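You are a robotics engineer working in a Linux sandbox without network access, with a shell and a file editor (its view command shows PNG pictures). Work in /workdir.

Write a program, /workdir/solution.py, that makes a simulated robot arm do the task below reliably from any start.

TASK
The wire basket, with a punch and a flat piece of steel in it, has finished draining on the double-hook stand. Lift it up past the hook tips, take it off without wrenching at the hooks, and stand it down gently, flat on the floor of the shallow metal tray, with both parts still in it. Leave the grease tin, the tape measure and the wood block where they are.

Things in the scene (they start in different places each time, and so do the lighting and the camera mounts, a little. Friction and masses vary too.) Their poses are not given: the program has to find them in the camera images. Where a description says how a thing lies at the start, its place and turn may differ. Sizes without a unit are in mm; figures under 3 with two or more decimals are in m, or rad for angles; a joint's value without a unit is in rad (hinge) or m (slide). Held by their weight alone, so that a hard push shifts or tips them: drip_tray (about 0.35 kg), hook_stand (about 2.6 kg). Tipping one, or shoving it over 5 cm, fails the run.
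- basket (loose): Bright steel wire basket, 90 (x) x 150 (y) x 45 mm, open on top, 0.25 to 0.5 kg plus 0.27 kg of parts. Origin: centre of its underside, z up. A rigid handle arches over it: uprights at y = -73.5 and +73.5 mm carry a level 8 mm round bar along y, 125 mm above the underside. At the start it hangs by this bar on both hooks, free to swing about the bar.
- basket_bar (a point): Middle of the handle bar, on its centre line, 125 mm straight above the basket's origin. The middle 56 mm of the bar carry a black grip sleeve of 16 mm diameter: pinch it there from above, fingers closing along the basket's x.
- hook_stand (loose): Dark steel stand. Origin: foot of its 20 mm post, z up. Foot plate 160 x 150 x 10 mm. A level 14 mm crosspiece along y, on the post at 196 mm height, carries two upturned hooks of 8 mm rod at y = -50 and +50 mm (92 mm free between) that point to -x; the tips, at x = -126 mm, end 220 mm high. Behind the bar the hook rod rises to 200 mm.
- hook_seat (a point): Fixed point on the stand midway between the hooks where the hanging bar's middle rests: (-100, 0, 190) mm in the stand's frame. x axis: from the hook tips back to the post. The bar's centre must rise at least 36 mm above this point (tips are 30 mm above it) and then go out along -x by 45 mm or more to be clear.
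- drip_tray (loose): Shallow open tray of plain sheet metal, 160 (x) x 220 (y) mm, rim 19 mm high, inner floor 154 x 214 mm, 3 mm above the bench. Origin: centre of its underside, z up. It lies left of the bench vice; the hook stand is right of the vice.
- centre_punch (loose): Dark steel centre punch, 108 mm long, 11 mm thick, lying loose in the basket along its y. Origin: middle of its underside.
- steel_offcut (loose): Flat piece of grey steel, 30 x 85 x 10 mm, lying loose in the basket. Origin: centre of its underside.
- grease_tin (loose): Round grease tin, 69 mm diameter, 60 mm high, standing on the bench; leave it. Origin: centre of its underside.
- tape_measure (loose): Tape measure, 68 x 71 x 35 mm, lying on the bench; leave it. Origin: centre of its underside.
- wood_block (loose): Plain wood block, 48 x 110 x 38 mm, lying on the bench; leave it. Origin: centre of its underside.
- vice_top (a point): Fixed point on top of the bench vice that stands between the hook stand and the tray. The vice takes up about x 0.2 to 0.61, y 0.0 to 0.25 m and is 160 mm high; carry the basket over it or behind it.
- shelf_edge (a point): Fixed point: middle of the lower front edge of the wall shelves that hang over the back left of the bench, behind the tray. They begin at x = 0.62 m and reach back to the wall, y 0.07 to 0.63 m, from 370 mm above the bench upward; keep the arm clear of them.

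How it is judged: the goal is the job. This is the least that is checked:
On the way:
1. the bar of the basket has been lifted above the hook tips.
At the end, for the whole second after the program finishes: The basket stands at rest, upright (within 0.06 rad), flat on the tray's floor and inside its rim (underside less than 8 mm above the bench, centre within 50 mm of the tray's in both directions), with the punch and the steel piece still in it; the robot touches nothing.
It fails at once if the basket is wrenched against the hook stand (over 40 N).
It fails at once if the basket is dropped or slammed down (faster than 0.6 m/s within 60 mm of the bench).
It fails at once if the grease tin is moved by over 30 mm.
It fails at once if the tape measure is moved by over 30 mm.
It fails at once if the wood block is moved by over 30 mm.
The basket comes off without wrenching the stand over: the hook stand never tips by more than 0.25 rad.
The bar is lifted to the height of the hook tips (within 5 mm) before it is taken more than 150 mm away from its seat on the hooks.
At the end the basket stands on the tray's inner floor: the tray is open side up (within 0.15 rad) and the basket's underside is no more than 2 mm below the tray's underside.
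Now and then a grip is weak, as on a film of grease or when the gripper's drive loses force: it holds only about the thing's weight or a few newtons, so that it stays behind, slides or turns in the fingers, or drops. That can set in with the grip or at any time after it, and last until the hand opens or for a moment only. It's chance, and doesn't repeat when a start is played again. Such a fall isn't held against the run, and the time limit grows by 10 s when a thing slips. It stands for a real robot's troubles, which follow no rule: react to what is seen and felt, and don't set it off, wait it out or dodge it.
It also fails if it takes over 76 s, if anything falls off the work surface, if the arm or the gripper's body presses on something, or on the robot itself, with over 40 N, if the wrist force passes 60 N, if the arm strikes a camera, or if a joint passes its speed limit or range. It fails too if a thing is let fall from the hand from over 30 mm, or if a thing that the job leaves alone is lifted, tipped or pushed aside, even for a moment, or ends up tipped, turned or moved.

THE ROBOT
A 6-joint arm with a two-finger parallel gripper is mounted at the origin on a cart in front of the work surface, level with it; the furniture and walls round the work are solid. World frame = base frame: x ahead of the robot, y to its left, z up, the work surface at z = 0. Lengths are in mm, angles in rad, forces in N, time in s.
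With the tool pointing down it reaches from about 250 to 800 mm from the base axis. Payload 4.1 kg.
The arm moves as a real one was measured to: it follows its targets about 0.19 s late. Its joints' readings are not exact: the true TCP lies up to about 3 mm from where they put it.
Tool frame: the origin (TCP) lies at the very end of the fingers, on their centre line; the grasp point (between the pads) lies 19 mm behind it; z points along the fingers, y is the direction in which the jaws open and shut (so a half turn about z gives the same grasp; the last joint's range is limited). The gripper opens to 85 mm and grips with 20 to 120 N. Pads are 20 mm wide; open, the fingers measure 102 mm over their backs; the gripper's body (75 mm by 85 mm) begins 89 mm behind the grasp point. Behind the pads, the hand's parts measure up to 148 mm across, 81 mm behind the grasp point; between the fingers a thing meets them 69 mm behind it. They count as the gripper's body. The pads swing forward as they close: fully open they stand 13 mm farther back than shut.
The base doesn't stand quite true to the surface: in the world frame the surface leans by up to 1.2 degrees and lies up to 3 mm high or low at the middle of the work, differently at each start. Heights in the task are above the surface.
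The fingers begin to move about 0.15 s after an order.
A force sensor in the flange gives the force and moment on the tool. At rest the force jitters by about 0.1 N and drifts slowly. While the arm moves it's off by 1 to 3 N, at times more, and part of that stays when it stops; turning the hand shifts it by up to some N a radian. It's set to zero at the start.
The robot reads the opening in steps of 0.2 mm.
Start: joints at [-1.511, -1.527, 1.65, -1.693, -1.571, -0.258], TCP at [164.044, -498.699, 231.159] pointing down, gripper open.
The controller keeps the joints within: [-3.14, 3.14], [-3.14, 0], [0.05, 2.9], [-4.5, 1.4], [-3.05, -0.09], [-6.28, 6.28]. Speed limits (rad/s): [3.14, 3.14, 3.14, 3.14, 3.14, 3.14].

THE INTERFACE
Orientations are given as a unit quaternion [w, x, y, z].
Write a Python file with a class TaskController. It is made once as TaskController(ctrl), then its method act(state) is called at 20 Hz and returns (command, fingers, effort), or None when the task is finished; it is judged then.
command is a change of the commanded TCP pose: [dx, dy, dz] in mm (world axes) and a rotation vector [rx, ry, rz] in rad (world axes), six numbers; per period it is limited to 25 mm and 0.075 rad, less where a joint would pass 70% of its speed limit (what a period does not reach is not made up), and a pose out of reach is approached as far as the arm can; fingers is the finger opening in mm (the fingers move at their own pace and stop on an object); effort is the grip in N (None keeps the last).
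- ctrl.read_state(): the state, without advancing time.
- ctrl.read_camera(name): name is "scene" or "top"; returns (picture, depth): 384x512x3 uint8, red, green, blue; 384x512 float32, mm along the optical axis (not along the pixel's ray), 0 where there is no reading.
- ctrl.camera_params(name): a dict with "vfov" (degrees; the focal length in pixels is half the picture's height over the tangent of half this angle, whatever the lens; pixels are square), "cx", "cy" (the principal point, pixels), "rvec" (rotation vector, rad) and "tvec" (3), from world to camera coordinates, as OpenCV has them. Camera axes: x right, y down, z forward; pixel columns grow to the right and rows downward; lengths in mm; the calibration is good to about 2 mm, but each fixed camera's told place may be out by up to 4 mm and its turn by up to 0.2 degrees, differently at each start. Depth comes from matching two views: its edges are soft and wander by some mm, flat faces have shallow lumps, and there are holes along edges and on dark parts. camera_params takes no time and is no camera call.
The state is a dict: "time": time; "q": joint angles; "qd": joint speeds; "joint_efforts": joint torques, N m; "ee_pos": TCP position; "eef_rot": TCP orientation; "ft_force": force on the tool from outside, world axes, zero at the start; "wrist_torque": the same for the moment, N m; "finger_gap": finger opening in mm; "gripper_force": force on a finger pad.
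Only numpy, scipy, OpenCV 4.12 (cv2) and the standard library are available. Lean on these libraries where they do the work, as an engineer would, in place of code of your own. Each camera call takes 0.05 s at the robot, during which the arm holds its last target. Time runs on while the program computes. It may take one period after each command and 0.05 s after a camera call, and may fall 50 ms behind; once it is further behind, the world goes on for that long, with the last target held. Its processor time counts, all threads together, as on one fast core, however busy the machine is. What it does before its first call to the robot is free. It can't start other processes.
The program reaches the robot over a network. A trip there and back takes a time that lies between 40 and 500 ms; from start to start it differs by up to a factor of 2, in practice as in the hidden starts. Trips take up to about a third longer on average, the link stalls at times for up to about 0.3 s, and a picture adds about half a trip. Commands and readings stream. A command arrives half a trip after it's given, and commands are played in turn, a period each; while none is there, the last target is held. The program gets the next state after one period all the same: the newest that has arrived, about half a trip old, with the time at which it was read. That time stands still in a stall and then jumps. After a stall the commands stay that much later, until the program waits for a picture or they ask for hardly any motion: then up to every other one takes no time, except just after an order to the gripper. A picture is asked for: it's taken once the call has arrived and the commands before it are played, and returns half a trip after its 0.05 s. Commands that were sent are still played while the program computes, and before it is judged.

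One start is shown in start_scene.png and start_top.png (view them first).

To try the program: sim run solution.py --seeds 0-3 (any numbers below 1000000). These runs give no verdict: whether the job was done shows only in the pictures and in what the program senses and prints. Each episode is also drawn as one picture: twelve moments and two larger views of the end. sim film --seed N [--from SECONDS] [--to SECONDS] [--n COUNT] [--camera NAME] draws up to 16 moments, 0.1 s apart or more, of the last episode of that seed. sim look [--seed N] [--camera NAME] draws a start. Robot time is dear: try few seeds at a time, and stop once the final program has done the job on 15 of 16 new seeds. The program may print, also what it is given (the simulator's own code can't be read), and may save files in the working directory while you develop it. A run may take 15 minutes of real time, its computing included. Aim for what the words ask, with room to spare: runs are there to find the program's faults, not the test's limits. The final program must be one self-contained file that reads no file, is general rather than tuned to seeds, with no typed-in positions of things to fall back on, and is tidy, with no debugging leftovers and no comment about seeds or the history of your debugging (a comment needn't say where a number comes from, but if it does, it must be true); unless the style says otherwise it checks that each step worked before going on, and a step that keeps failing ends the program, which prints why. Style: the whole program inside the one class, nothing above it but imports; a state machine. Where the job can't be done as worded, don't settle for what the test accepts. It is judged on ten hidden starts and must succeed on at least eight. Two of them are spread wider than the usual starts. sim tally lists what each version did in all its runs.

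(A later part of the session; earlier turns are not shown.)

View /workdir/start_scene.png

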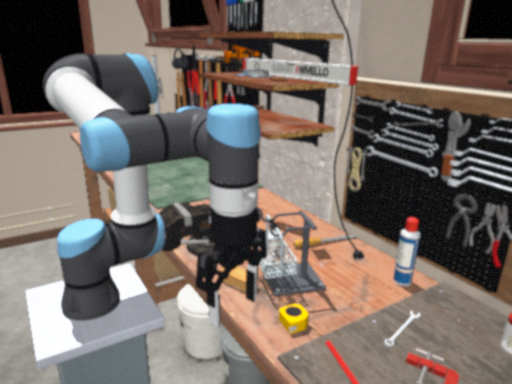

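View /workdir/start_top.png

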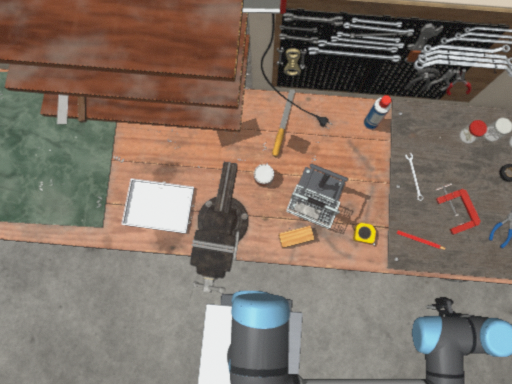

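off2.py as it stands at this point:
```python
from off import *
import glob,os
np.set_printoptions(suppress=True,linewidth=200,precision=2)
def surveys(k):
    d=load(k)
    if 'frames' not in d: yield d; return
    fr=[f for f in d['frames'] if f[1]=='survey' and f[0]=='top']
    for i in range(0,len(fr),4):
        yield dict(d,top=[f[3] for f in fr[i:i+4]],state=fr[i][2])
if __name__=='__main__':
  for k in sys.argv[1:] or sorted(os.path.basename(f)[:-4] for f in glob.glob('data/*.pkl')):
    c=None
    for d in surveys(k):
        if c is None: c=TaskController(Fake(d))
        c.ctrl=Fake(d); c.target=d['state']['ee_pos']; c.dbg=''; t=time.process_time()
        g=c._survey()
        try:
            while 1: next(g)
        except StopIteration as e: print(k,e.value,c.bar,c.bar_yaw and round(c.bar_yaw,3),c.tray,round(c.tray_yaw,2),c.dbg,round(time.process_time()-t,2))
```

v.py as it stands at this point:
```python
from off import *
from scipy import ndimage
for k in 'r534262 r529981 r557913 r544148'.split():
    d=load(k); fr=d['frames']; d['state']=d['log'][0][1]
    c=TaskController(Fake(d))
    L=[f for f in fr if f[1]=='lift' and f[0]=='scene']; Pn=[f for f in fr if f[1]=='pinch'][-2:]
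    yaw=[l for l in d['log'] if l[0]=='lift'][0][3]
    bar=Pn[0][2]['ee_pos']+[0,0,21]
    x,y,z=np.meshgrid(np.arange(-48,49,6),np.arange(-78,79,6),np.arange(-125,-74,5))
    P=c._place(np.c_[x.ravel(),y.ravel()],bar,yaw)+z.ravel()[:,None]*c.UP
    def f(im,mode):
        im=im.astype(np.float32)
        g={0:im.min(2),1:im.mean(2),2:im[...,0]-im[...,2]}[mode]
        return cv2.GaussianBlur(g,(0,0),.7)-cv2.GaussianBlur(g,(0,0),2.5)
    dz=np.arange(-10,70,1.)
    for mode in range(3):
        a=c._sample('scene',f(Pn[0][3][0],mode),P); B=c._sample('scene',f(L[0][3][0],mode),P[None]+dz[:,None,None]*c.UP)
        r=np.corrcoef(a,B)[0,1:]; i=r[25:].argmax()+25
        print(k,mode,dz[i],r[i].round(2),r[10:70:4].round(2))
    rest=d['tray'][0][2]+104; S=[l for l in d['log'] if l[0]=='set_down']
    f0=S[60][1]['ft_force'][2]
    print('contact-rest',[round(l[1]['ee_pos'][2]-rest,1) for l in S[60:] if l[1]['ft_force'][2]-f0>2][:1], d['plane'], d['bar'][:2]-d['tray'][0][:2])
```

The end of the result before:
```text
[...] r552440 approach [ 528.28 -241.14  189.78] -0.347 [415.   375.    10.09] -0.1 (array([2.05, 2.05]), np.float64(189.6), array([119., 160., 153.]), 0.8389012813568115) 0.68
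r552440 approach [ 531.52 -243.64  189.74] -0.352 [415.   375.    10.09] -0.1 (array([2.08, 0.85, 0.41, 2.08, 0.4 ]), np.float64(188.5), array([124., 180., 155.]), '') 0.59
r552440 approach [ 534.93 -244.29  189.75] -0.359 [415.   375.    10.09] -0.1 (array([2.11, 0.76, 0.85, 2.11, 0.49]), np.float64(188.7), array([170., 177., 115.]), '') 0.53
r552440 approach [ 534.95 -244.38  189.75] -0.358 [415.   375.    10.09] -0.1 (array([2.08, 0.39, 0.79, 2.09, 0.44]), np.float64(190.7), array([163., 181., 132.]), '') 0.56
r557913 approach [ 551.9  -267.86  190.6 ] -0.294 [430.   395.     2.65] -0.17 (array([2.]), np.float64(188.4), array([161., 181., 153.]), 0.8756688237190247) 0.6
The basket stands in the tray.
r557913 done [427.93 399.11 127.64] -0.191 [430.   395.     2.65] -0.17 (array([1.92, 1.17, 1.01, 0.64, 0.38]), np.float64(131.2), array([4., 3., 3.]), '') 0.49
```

```bash
cd /workdir; sed -i 's/^      *print(f"  {st/            print(f"  {st/' wrap.txt; cat solution.py wrap.txt > dev.py; sim run dev.py --seeds 10-15 | sed 's/np.float64//g; s/array//g'
```

```text
seed 10: ran (30.77 s, 0.23 s of it while the program computed)
  peaks (forces smoothed over 0.04 s; joint_speed as a share of its limit): {'wrist_N': 6.46, 'joint_speed': 0.39}
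  printed:
    log r537324
      0.0 survey p=[ 164.  -498.7  231.1] F=[0. 0. 0.] gap=85.3 
      0.0 approach p=[ 164.  -498.7  231.1] F=[0. 0. 0.] gap=85.3 (([1.76, 0.6 ]), (187.8), ([169., 177., 119.]), 0.8494129776954651)
      5.7 pinch p=[ 561.4 -204.9  167.8] F=[0.7 1.1 0.5] gap=60.0 
      8.8 lift p=[ 561.5 -205.   167. ] F=[0.8 1.2 2. ] gap=12.2 
      10.7 unhook p=[ 561.2 -204.8  218.2] F=[ 0.3  1.4 -6. ] gap=12.0 ((49.0), (0.63))
      12.8 carry p=[ 476.5 -182.8  218.4] F=[ 0.5  1.1 -5.6] gap=12.0 
      15.6 set_down p=[458.  374.8 191.7] F=[ 1.3  0.7 -5.2] gap=12.0 
      21.5 release p=[457.8 375.  115.1] F=[1.4 0.4 2.4] gap=12.0 
      23.3 park p=[457.5 375.  115. ] F=[0.2 0.7 0.4] gap=51.1 
      28.2 survey p=[ 164.3 -498.6  300. ] F=[ 0.4 -0.1  0.3] gap=60.0 
    The basket stands in the tray.
      28.2 done p=[ 164.2 -498.7  300. ] F=[0.2 0.1 0.1] gap=60.0 (([1.4 , 0.94, 0.92, 0.51, 0.32]), (132.2), ([2., 2., 2.]), '')
seed 11: ran (29.12 s, 0.2 s of it while the program computed)
  peaks (forces smoothed over 0.04 s; joint_speed as a share of its limit): {'wrist_N': 7.57, 'joint_speed': 0.44}
  printed:
    log r553856
      0.0 survey p=[ 164.1 -498.7  231.2] F=[0. 0. 0.] gap=85.3 
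      0.0 approach p=[ 164.  -498.7  231.2] F=[0.1 0.  0.1] gap=85.3 (([2.14, 2.15, 0.54]), (196.1), ([127., 183., 159.]), 0.826880156993866)
      5.1 pinch p=[ 495.  -268.2  162.7] F=[-1.7  0.2  0.5] gap=60.0 
      8.1 lift p=[ 495.1 -268.3  161.4] F=[-1.9  0.8  3.1] gap=12.5 
      9.9 unhook p=[ 494.8 -268.   212.5] F=[-1.8  0.7 -6. ] gap=12.5 ((49.0), (0.49))
      12.0 carry p=[ 410.5 -239.1  212.7] F=[-1.3  1.  -5.5] gap=12.5 
      15.0 set_down p=[445.1 374.9 159.6] F=[-0.2  0.1 -6.4] gap=12.5 
      20.5 release p=[445.3 375.   97.1] F=[ 1.1 -0.1  2.4] gap=12.5 
      22.2 park p=[445.  375.   96.9] F=[-0.5  0.1  0.6] gap=57.2 
      26.9 survey p=[ 165.  -498.4  300. ] F=[ 0.1  0.1 -0.2] gap=60.0 
    The basket stands in the tray.
      27.0 done p=[ 164.7 -498.5  300. ] F=[ 0.1  0.1 -0.1] gap=60.0 (([1.9 , 1.25, 0.8 , 0.54, 0.14]), (131.0), ([2., 2., 1.]), '')
seed 12: ran (29.76 s, 0.28 s of it while the program computed)
  peaks (forces smoothed over 0.04 s; joint_speed as a share of its limit): {'wrist_N': 8.94, 'joint_speed': 0.39}
  printed:
    log r540982
      0.0 survey p=[ 164.1 -498.7  231.2] F=[0. 0. 0.] gap=85.3 
      0.0 approach p=[ 164.1 -498.7  231.2] F=[0. 0. 0.] gap=85.3 (([2.09, 2.09]), (192.6), ([130., 185., 171.]), 0.8199703097343445)
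      5.7 pinch p=[435.8 -70.5 158.3] F=[ 0.   1.  -0.3] gap=60.0 
      8.8 lift p=[436.  -70.6 157.3] F=[-0.6  1.4  3.3] gap=12.9 
      10.7 unhook p=[435.5 -70.4 208.4] F=[-0.2  1.  -7.2] gap=12.9 ((55.0), (0.61))
      12.8 carry p=[350.  -50.4 208.7] F=[-0.4  1.5 -6.8] gap=12.9 
      15.1 set_down p=[415.3 379.8 166.4] F=[-1.4  1.5 -7.3] gap=12.9 
      20.9 release p=[415.3 380.   93.5] F=[1.1 0.3 2.6] gap=12.9 
      22.6 park p=[415.  380.   93.4] F=[-0.2  0.9  0.5] gap=53.8 
      27.3 survey p=[ 164.9 -498.4  300. ] F=[0.2 0.3 0.2] gap=60.0 
    The basket stands in the tray.
      27.4 done p=[ 164.5 -498.5  300. ] F=[0.2 0.1 0. ] gap=60.0 (([1.79, 1.12, 0.95, 0.33, 0.39]), (133.0), ([ 0., -0., -0.]), '')
seed 13: ran (29.81 s, 0.23 s of it while the program computed)
  peaks (forces smoothed over 0.04 s; joint_speed as a share of its limit): {'wrist_N': 8.3, 'joint_speed': 0.38}
  printed:
    log r523726
      0.0 survey p=[ 164.1 -498.7  231.1] F=[0. 0. 0.] gap=85.3 
      0.0 approach p=[ 164.  -498.7  231.2] F=[-0.2  0.  -0.2] gap=85.3 (([1.62]), (191.5), ([ 97., 181., 186.]), 0.7862993478775024)
      5.4 pinch p=[476.2 -92.7 164.4] F=[0.6 1.5 0.5] gap=60.0 
      8.4 lift p=[476.3 -92.7 163.6] F=[0.4 2.2 3.1] gap=12.3 
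      10.4 unhook p=[475.9 -92.6 214.8] F=[ 1.   1.8 -6. ] gap=12.3 ((53.5), (0.51))
      12.5 carry p=[389.5 -77.3 215.1] F=[ 1.4  2.1 -5.2] gap=12.3 
      14.9 set_down p=[512.1 379.  204.1] F=[ 1.5 -0.3 -4.9] gap=12.3 
      20.6 release p=[515.3 380.  106.7] F=[2.2 0.3 2.1] gap=12.3 
      22.5 park p=[515.  380.  106.5] F=[0.8 0.4 0.4] gap=51.5 
      27.5 survey p=[ 165.2 -498.4  300. ] F=[ 0.6  0.1 -0. ] gap=60.0 
    The basket stands in the tray.
      27.6 done p=[ 164.8 -498.6  300. ] F=[ 0.4 -0.   0.2] gap=60.0 (([1.27, 0.8 , 0.87, 0.68, 0.26]), (130.8), ([-0., -0., -0.]), '')
seed 14: ran (30.56 s, 0.37 s of it while the program computed)
  peaks (forces smoothed over 0.04 s; joint_speed as a share of its limit): {'wrist_N': 10.24, 'joint_speed': 0.31}
  printed:
    log r554493
      0.0 survey p=[ 164.1 -498.7  231.2] F=[0. 0. 0.] gap=85.3 
      0.0 approach p=[ 164.1 -498.7  231.2] F=[0. 0. 0.] gap=85.3 (([1.9 , 1.91]), (188.9), ([146., 185., 138.]), 0.8423792123794556)
      5.2 pinch p=[ 514.  -251.9  166.2] F=[0.3 0.3 0. ] gap=60.0 
      8.3 lift p=[ 514.1 -251.9  165. ] F=[-0.2  0.5  2.5] gap=12.5 
      10.2 unhook p=[ 513.8 -251.7  216. ] F=[-0.2  0.2 -7. ] gap=12.5 ((53.5), (0.66))
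      12.4 carry p=[ 427.2 -267.9  216.2] F=[ 0.3  0.2 -6. ] gap=12.5 
      15.6 set_down p=[465.  394.9 156.2] F=[-0.3 -0.6 -6.5] gap=12.5 
      21.4 release p=[465.  395.2 102. ] F=[-1.5  0.1  3.4] gap=12.5 
      23.1 park p=[465. 395. 102.] F=[-0.3  0.3  0.4] gap=50.9 
      28.0 survey p=[ 165.1 -498.4  300. ] F=[-0.2  0.2 -0.1] gap=60.0 
    The basket stands in the tray.
      28.0 done p=[ 164.8 -498.5  300. ] F=[ 0.3  0.3 -0.3] gap=60.0 (([1.72, 1.22, 0.96, 0.17, 0.78]), (133.7), ([3., 3., 3.]), '')
seed 15: ran (28.82 s, 0.23 s of it while the program computed)
  peaks (forces smoothed over 0.04 s; joint_speed as a share of its limit): {'wrist_N': 7.51, 'joint_speed': 0.43}
  printed:
    log r539193
      0.0 survey p=[ 164.  -498.7  231.2] F=[0. 0. 0.] gap=85.3 
      0.0 approach p=[ 164.  -498.7  231.2] F=[-0.   0.1  0.1] gap=85.3 (([1.77, 1.77, 1.77]), (186.7), ([148., 182., 174.]), 0.8809700608253479)
      4.9 pinch p=[ 485.2 -206.2  163.6] F=[ 1.7 -1.1  0.2] gap=60.0 
      7.9 lift p=[ 485.5 -206.3  162.6] F=[ 1.8 -1.3  3.6] gap=12.0 
      9.9 unhook p=[ 485.1 -206.   213.7] F=[ 0.9 -1.1 -6.1] gap=12.0 ((50.5), (0.56))
      12.0 carry p=[ 403.2 -178.   213.9] F=[ 0.9 -1.4 -5.3] gap=12.0 
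      14.8 set_down p=[472.8 384.8 180.1] F=[ 1.  -2.2 -6. ] gap=12.0 
      20.3 release p=[472.8 385.  111.9] F=[ 2.1 -1.1  2.5] gap=12.0 
      22.0 park p=[472.5 385.  111.6] F=[ 0.5 -0.4  0.6] gap=51.1 
      26.7 survey p=[ 165.4 -498.4  300. ] F=[0.2 0.  0.5] gap=60.0 
    The basket stands in the tray.
      26.8 done p=[ 164.8 -498.5  300. ] F=[0.4 0.2 0.4] gap=60.0 (([1.34, 0.77, 0.63, 0.38, 0.12]), (132.1), ([ 1.,  0., -1.]), '')
seed 10 drawn, picture: /workdir/pics/film_16_10.png
seed 11 drawn, picture: /workdir/pics/film_16_11.png
seed 12 drawn, picture: /workdir/pics/film_16_12.png
seed 13 drawn, picture: /workdir/pics/film_16_13.png
seed 14 drawn, picture: /workdir/pics/film_16_14.png
seed 15 drawn, picture: /workdir/pics/film_16_15.png
6 run
```

```bash
cd /workdir; cat > v.py <<'E'
from off2 import *
d=next(surveys('r540982')); c=TaskController(Fake(d)); pic,pts=c._look('top',4); c.plane=d['plane']
H=pts[...,2]-c._bench_z(pts); m=np.isfinite(H)&(H>-10)
g=np.zeros((500,600)); X=(680-pts[...,0][m]).astype(int); Y=(300-pts[...,1][m]).astype(int); ok=(X>0)&(X<500)&(Y>0)&(Y<600)
np.maximum.at(g,(X[ok],Y[ok]),H[m][ok]); g=cv2.dilate(g,np.ones((3,3))); im=cm(g,0,200,g>0)
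for s,st,tg,yaw,_,_ in d['log'][::6]:
    if s in('unhook','carry') and st['ee_pos'][2]-101<170:
        P=st['ee_pos']+np.array([[45,75,0],[45,-75,0],[-45,-75,0],[-45,75,0]])@c._turn(yaw)
        cv2.polylines(im,[np.c_[300-P[:,1],680-P[:,0]].astype(np.int32)],True,(255,255,255))
cv2.line(im,(300,0),(300,500),(0,0,255))
cv2.imwrite('a.png',cv2.resize(im,None,fx=2,fy=2))
E
python3 v.py
cat > drop.txt <<'E'

_Log = TaskController
class TaskController(_Log):
    def act(s, st):
        r=super().act(st)
        if not hasattr(s,'cnt'): s.cnt=0; s.left=None
        plan=DROPS.get(s.name)
        if plan and s.left is None and s.state==plan[0]:
            s.cnt+=1
            if s.cnt*0.05>=plan[1]: s.left=plan[2] if len(plan)>2 else 4; print('   FORCED DROP',st['time'],s.target.round())
        if r is not None and s.left:
            s.left-=1; r=(r[0],plan[3] if len(plan)>3 else 19.0,r[2])
        return r
E
(cat solution.py wrap.txt; echo "DROPS={'r537324':('lift',1.0),'r553856':('unhook',1.2),'r540982':('carry',1.1),'r523726':('carry',1.5),'r554493':('carry',0.9),'r539193':('carry',2.3)}"; cat drop.txt) > dev.py;  sim run dev.py --seeds 10-15 | sed 's/np.float64//g; s/array//g'
```

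View /workdir/a.png

```text
seed 10: ran (45.08 s, 0.39 s of it while the program computed)
  peaks (forces smoothed over 0.04 s; joint_speed as a share of its limit): {'wrist_N': 6.75, 'joint_speed': 0.4}
  printed:
    log r537324
      0.0 survey p=[ 164.  -498.7  231.1] F=[0. 0. 0.] gap=85.3 
      0.0 approach p=[ 164.  -498.7  231.1] F=[0. 0. 0.] gap=85.3 (([1.76, 0.6 ]), (187.8), ([169., 177., 119.]), 0.8494129776954651)
      5.7 pinch p=[ 561.4 -204.9  167.9] F=[0.3 1.2 0.1] gap=60.0 
      8.8 lift p=[ 561.6 -205.   167.1] F=[0.8 1.2 2. ] gap=12.2 
       FORCED DROP 9.7 [ 561. -205.  209.]
    10.6 s, in 'lift': the basket slipped out of the fingers; trying again.
      10.6 release p=[ 561.4 -205.   218.8] F=[ 0.6  1.4 -0.3] gap=0.0 
      11.3 park p=[ 561.4 -204.9  218.9] F=[ 0.5  1.2 -0.4] gap=53.4 
      13.8 survey p=[ 165.  -498.5  300. ] F=[ 0.  -0.1 -0.2] gap=60.0 
      13.8 approach p=[ 164.6 -498.6  300. ] F=[ 0.4 -0.4 -0.1] gap=60.0 (([1.8 , 0.61, 1.8 , 0.36, 0.25]), (188.9), ([145., 180., 130.]), '')
      19.2 pinch p=[ 561.3 -204.5  168.3] F=[ 0.1  1.2 -0.2] gap=60.0 
      22.2 lift p=[ 561.5 -204.6  167.1] F=[1.1 1.2 2.3] gap=12.2 
      24.1 unhook p=[ 561.1 -204.4  218.2] F=[ 0.4  1.3 -5.7] gap=12.2 ((52.0), (0.66))
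      26.3 carry p=[ 479.1 -183.1  218.4] F=[ 0.1  0.9 -5.6] gap=12.2 
      29.1 set_down p=[458.7 373.9 220. ] F=[ 0.6  0.5 -7.5] gap=12.2 
      36.0 release p=[457.8 375.  113.3] F=[ 1.6 -0.2  4.3] gap=12.2 
      37.8 park p=[457.5 375.  113.2] F=[0.4 1.1 0.7] gap=57.6 
      42.5 survey p=[ 165.3 -498.4  300. ] F=[-0.2  0.1  0.4] gap=60.0 
    The basket stands in the tray.
      42.6 done p=[ 164.8 -498.5  300. ] F=[ 0.3 -0.2  0. ] gap=60.0 (([1.3 , 0.85, 1.03, 0.38, 0.47]), (132.6), ([-1.,  1.,  1.]), '')
seed 11: ran (46.93 s, 0.7 s of it while the program computed)
  peaks (forces smoothed over 0.04 s; joint_speed as a share of its limit): {'wrist_N': 11.99, 'joint_speed': 0.51}
  printed:
    log r553856
      0.0 survey p=[ 164.1 -498.7  231.2] F=[0. 0. 0.] gap=85.3 
      0.0 approach p=[ 164.  -498.7  231.2] F=[0.1 0.  0.1] gap=85.3 (([2.14, 2.15, 0.54]), (196.1), ([127., 183., 159.]), 0.826880156993866)
      5.1 pinch p=[ 495.  -268.2  162.4] F=[-1.8  0.5  0.6] gap=60.0 
      8.1 lift p=[ 495.  -268.3  161.4] F=[-1.8  0.6  3.3] gap=12.5 
      10.0 unhook p=[ 494.7 -268.   212.5] F=[-1.5  0.6 -6.2] gap=12.5 ((49.0), (0.47))
       FORCED DROP 11.3333 [ 432. -247.  213.]
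    12.0 s, in 'unhook': the basket slipped out of the fingers; trying again.
      12.0 release p=[ 415.  -240.7  213.3] F=[-1.3  0.9  0.3] gap=0.0 
      12.6 park p=[ 419.2 -242.2  213.3] F=[-1.8  0.4  0.3] gap=54.7 
      14.6 survey p=[ 165.3 -498.1  300. ] F=[0.2 0.  0.4] gap=60.0 
      14.7 approach p=[ 164.8 -498.4  300. ] F=[0.  0.1 0.7] gap=60.0 (([2.  , 0.88, 0.59, 0.5 , 0.23]), (142.5), ([22., 22., 19.]), '')
    19.3 s, in 'approach': the fingers met something on the way down; trying again.
      19.3 park p=[ 414.  -280.7  128.4] F=[9.6 0.1 7.1] gap=60.0 
      21.5 survey p=[ 165.2 -498.2  300. ] F=[ 0.2 -0.4 -0.1] gap=60.0 
      21.6 approach p=[ 164.7 -498.4  300. ] F=[ 0.3 -0.1  0.1] gap=60.0 (([2.03, 0.88, 0.55, 0.77, 0.17]), (146.0), ([20., 18., 19.]), '')
      26.3 pinch p=[ 412.9 -279.5  118. ] F=[2.7 1.7 2. ] gap=60.0 
      29.7 lift p=[ 407.3 -277.4  117.3] F=[ 0.  -0.2  4.6] gap=12.0 
      30.8 unhook p=[ 406.6 -276.8  136.2] F=[-1.3  1.  -6.5] gap=12.0 
      32.6 carry p=[ 405.1 -276.3  212.1] F=[-1.1  0.8 -6.6] gap=12.0 
      35.7 set_down p=[445.3 374.9 172.7] F=[-0.7  0.4 -5.4] gap=12.0 
      38.1 release p=[445.1 375.  115.7] F=[-0.2 -0.4 -0.1] gap=12.0 
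      39.9 park p=[445.  375.  115.9] F=[-0.5  0.2  0.4] gap=51.1 
      44.5 survey p=[ 165.1 -498.4  300. ] F=[-0.2 -0.1  0. ] gap=60.0 
    The basket stands in the tray.
      44.6 done p=[ 164.7 -498.5  300. ] F=[-0.1 -0.   0.6] gap=60.0 (([1.95, 1.24, 0.18, 0.56, 0.4 ]), (131.1), ([1., 1., 2.]), '')
seed 12: ran (24.92 s, 0.61 s of it while the program computed)
  peaks (forces smoothed over 0.04 s; joint_speed as a share of its limit): {'wrist_N': 8.94, 'joint_speed': 0.4}
  printed:
    log r540982
      0.0 survey p=[ 164.1 -498.7  231.2] F=[0. 0. 0.] gap=85.3 
      0.0 approach p=[ 164.1 -498.7  231.2] F=[0. 0. 0.] gap=85.3 (([2.09, 2.09]), (192.6), ([130., 185., 171.]), 0.8199703097343445)
      5.7 pinch p=[435.8 -70.5 158.3] F=[-0.4  1.  -0.4] gap=60.0 
      8.7 lift p=[435.9 -70.6 157.2] F=[-0.5  1.3  3.5] gap=12.9 
      10.6 unhook p=[435.5 -70.4 208.4] F=[-0.1  0.9 -7.2] gap=12.9 ((55.0), (0.61))
      12.8 carry p=[350.  -50.4 208.7] F=[-0.4  1.5 -6.7] gap=12.9 
       FORCED DROP 13.825 [439. 163. 291.]
    14.5 s, in 'carry': the basket slipped out of the fingers; trying again.
      14.5 release p=[440.4 259.8 291.1] F=[0.5 2.  1.1] gap=5.5 
      15.2 park p=[415.1 379.7 245.4] F=[-0.4  0.7  0.1] gap=53.4 
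      19.4 survey p=[ 165.1 -498.4  300. ] F=[0.  0.2 0.4] gap=60.0 
    19.4 s, in 'survey': the basket's handle is not to be seen; trying again.
    20.5 s, in 'survey': the basket's handle is not to be seen; trying again.
    21.6 s, in 'survey': the basket's handle is not to be seen; trying again.
    Giving up in 'survey': the basket's handle is not to be seen.
      22.6 failed p=[ 164.  -498.7  300. ] F=[0.1 0.3 0.1] gap=60.0 
seed 13: ran (67.38 s, 0.46 s of it while the program computed)
  peaks (forces smoothed over 0.04 s; joint_speed as a share of its limit): {'wrist_N': 17.24, 'joint_speed': 0.38}
  printed:
    log r523726
      0.0 survey p=[ 164.1 -498.7  231.1] F=[0. 0. 0.] gap=85.3 
      0.0 approach p=[ 164.  -498.7  231.2] F=[-0.2  0.  -0.2] gap=85.3 (([1.62]), (191.5), ([ 97., 181., 186.]), 0.7862993478775024)
      5.3 pinch p=[476.1 -92.7 164.5] F=[0.6 1.5 0.4] gap=60.0 
      8.3 lift p=[476.3 -92.8 163.6] F=[0.2 2.1 2.9] gap=12.3 
      10.3 unhook p=[476.  -92.6 214.8] F=[ 0.7  1.7 -6. ] gap=12.3 ((52.0), (0.54))
      12.4 carry p=[390.8 -77.6 215. ] F=[ 1.  2. -6.] gap=12.3 
       FORCED DROP 13.8833 [490. 298. 299.]
    14.6 s, in 'carry': the basket slipped out of the fingers; trying again.
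      14.6 release p=[499.8 367.5 268.7] F=[0.9 1.4 1. ] gap=3.0 
      15.4 park p=[515. 380. 156.] F=[0.4 0.9 0.2] gap=53.4 
      20.1 survey p=[ 165.1 -498.5  300. ] F=[-0.3 -0.1  0.3] gap=60.0 
      20.2 approach p=[ 164.7 -498.6  300. ] F=[ 0.6 -0.3 -0.1] gap=60.0 (([1.55, 0.87, 1.55, 0.  , 0.47]), (135.3), ([1., 2., 2.]), '')
      28.1 pinch p=[529.1 409.9 104.7] F=[ 0.8  1.  -0.2] gap=60.0 
      31.1 lift p=[529.  410.  103.8] F=[0.1 1.2 1.4] gap=15.0 
    32.9 s, in 'lift': the basket slipped out of the fingers; trying again.
      32.9 release p=[529.5 410.4 140.4] F=[0.9 1.2 0.5] gap=0.0 
      33.6 park p=[529.5 410.4 140.2] F=[0.9 1.2 0.5] gap=57.2 
      38.4 survey p=[ 165.2 -498.5  300. ] F=[ 0.2 -0.1 -0.4] gap=60.0 
      38.5 approach p=[ 164.7 -498.6  300. ] F=[ 0.5 -0.1 -0.2] gap=60.0 (([1.54, 0.9 , 1.54, 0.35, 0.15]), (132.4), ([2., 2., 1.]), '')
      46.1 pinch p=[532.4 409.9 104.6] F=[ 1.   1.2 -0. ] gap=60.0 
      49.1 lift p=[532.5 410.  104. ] F=[0.3 0.7 3.7] gap=12.5 
      51.1 carry p=[532.  409.8 154.8] F=[ 0.8  1.7 -6. ] gap=12.5 
      52.2 set_down p=[513.6 380.9 187.9] F=[-0.2  1.3 -6.1] gap=12.5 
      58.4 release p=[515.1 380.1 103.8] F=[-1.  -0.4  5.3] gap=12.5 
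      60.1 park p=[515.  380.  103.4] F=[0.5 0.5 0.5] gap=52.3 
      65.1 survey p=[ 165.5 -498.4  300. ] F=[ 0.6  0.2 -0.1] gap=60.0 
    The basket stands in the tray.
      65.1 done p=[ 165.1 -498.5  300. ] F=[ 0.5 -0.   0.4] gap=60.0 (([1.29, 0.89, 0.67, 0.18, 0.09]), (132.8), ([0., 1., 0.]), '')
seed 14: ran (44.58 s, 0.46 s of it while the program computed)
  peaks (forces smoothed over 0.04 s; joint_speed as a share of its limit): {'wrist_N': 18.4, 'joint_speed': 0.34}
  printed:
    log r554493
      0.0 survey p=[ 164.1 -498.7  231.2] F=[0. 0. 0.] gap=85.3 
      0.0 approach p=[ 164.1 -498.7  231.2] F=[0. 0. 0.] gap=85.3 (([1.9 , 1.91]), (188.9), ([146., 185., 138.]), 0.8423792123794556)
      5.3 pinch p=[ 514.  -251.9  166.2] F=[-0.1  0.1 -0.2] gap=60.0 
      8.3 lift p=[ 514.1 -251.9  165. ] F=[-0.2  0.6  2.6] gap=12.5 
      10.2 unhook p=[ 513.8 -251.7  216. ] F=[ 0.   0.3 -6.7] gap=12.5 ((53.5), (0.65))
      12.4 carry p=[ 427.2 -267.9  216.2] F=[-0.4  0.5 -6.6] gap=12.5 
       FORCED DROP 13.2417 [ 481. -187.  299.]
    13.8 s, in 'carry': the basket slipped out of the fingers; trying again.
      13.8 release p=[ 515.8 -114.1  298.9] F=[ 1.7 -1.8 -1.3] gap=6.8 
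      14.5 park p=[490.2  19.1 299. ] F=[-0.1 -0.3 -0.3] gap=59.1 
      17.3 survey p=[ 165.3 -498.2  300. ] F=[ 0.1  0.7 -0.5] gap=60.0 
      17.4 approach p=[ 164.9 -498.4  300. ] F=[-0.1  0.5 -0.3] gap=60.0 (([1.69, 1.  , 0.77, 0.15, 0.65]), (136.7), ([21., 19., 17.]), '')
      23.3 pinch p=[511.7 -98.1 102.2] F=[ 0.1 -0.  -0. ] gap=60.0 
      26.4 lift p=[511.2 -98.5 101.4] F=[-0.1  0.3  3.1] gap=12.7 
      28.3 carry p=[510.4 -98.4 152.4] F=[-2.1 -1.1 -7.2] gap=12.7 
      31.1 set_down p=[465.1 394.9 161.4] F=[-0.9 -0.3 -7. ] gap=12.7 
      35.5 release p=[464.9 395.1 104.6] F=[-0.6  0.7 -0.2] gap=12.7 
      37.3 park p=[465.  395.  104.9] F=[0.  0.2 0.2] gap=53.6 
      42.1 survey p=[ 165.5 -498.3  300. ] F=[ 0.   0.  -0.3] gap=60.0 
    The basket stands in the tray.
      42.1 done p=[ 165.  -498.4  300. ] F=[ 0.   0.1 -0.2] gap=60.0 (([1.88, 1.23, 0.75, 1.14, 0.13]), (133.5), ([4., 3., 4.]), '')
seed 15: ran (49.08 s, 0.38 s of it while the program computed)
  peaks (forces smoothed over 0.04 s; joint_speed as a share of its limit): {'wrist_N': 7.52, 'joint_speed': 0.43}
  printed:
    log r539193
      0.0 survey p=[ 164.  -498.7  231.2] F=[0. 0. 0.] gap=85.3 
      0.0 approach p=[ 164.  -498.7  231.2] F=[-0.   0.1  0.1] gap=85.3 (([1.77, 1.77, 1.77]), (186.7), ([148., 182., 174.]), 0.8809700608253479)
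      4.9 pinch p=[ 485.2 -206.2  163.6] F=[ 1.6 -1.  -0. ] gap=60.0 
      7.9 lift p=[ 485.4 -206.3  162.6] F=[ 1.8 -1.2  3.5] gap=12.0 
      10.0 unhook p=[ 485.  -206.   213.7] F=[ 0.8 -0.9 -6. ] gap=12.0 ((50.5), (0.56))
      12.0 carry p=[ 404.7 -178.5  213.9] F=[ 0.5 -0.8 -5.3] gap=12.0 
       FORCED DROP 14.275 [472. 385. 196.]
      14.8 set_down p=[473.1 384.9 185.3] F=[ 0.3 -1.4 -0.6] gap=19.0 
    15.4 s, in 'set_down': the basket slipped out of the fingers; trying again.
      15.4 release p=[472.5 385.  144.3] F=[ 0.7 -0.5  0.6] gap=0.0 
      16.1 park p=[472.5 385.  144.1] F=[ 0.7 -0.4  0.4] gap=57.2 
      20.7 survey p=[ 165.2 -498.4  300. ] F=[-0.4 -0.1  0.4] gap=60.0 
      20.7 approach p=[ 164.7 -498.5  300. ] F=[ 0.2 -0.   0.4] gap=60.0 (([1.4 , 0.68, 1.4 , 0.37, 0.11]), (130.7), ([-0.,  1.,  1.]), '')
      27.9 pinch p=[497.6 392.8 111.6] F=[ 0.6 -0.5  0.2] gap=60.0 
      30.8 lift p=[498.1 392.9 110.7] F=[-0.4 -1.4  4.7] gap=12.2 
      32.7 carry p=[497.6 392.7 161.6] F=[ 0.6 -0.3 -6. ] gap=12.2 
      33.8 set_down p=[473.4 385.5 183.8] F=[ 0.2 -0.3 -7.8] gap=12.2 
      40.4 release p=[472.6 385.1 110.4] F=[-1.1 -1.3  5.7] gap=12.2 
      42.2 park p=[472.5 385.  110. ] F=[ 1.  -0.5  0.8] gap=55.1 
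      46.9 survey p=[ 164.8 -498.5  300. ] F=[ 0.  -0.1  0.8] gap=60.0 
    The basket stands in the tray.
      47.0 done p=[ 164.5 -498.6  300. ] F=[ 0.  -0.1  0.4] gap=60.0 (([1.33, 0.69, 0.48, 0.5 , 0.37]), (131.8), ([ 2.,  1., -0.]), '')
seed 10 drawn, picture: /workdir/pics/film_22_10.png
seed 11 drawn, picture: /workdir/pics/film_22_11.png
seed 12 drawn, picture: /workdir/pics/film_22_12.png
seed 13 drawn, picture: /workdir/pics/film_22_13.png
seed 14 drawn, picture: /workdir/pics/film_22_14.png
seed 15 drawn, picture: /workdir/pics/film_22_15.png
6 run
```

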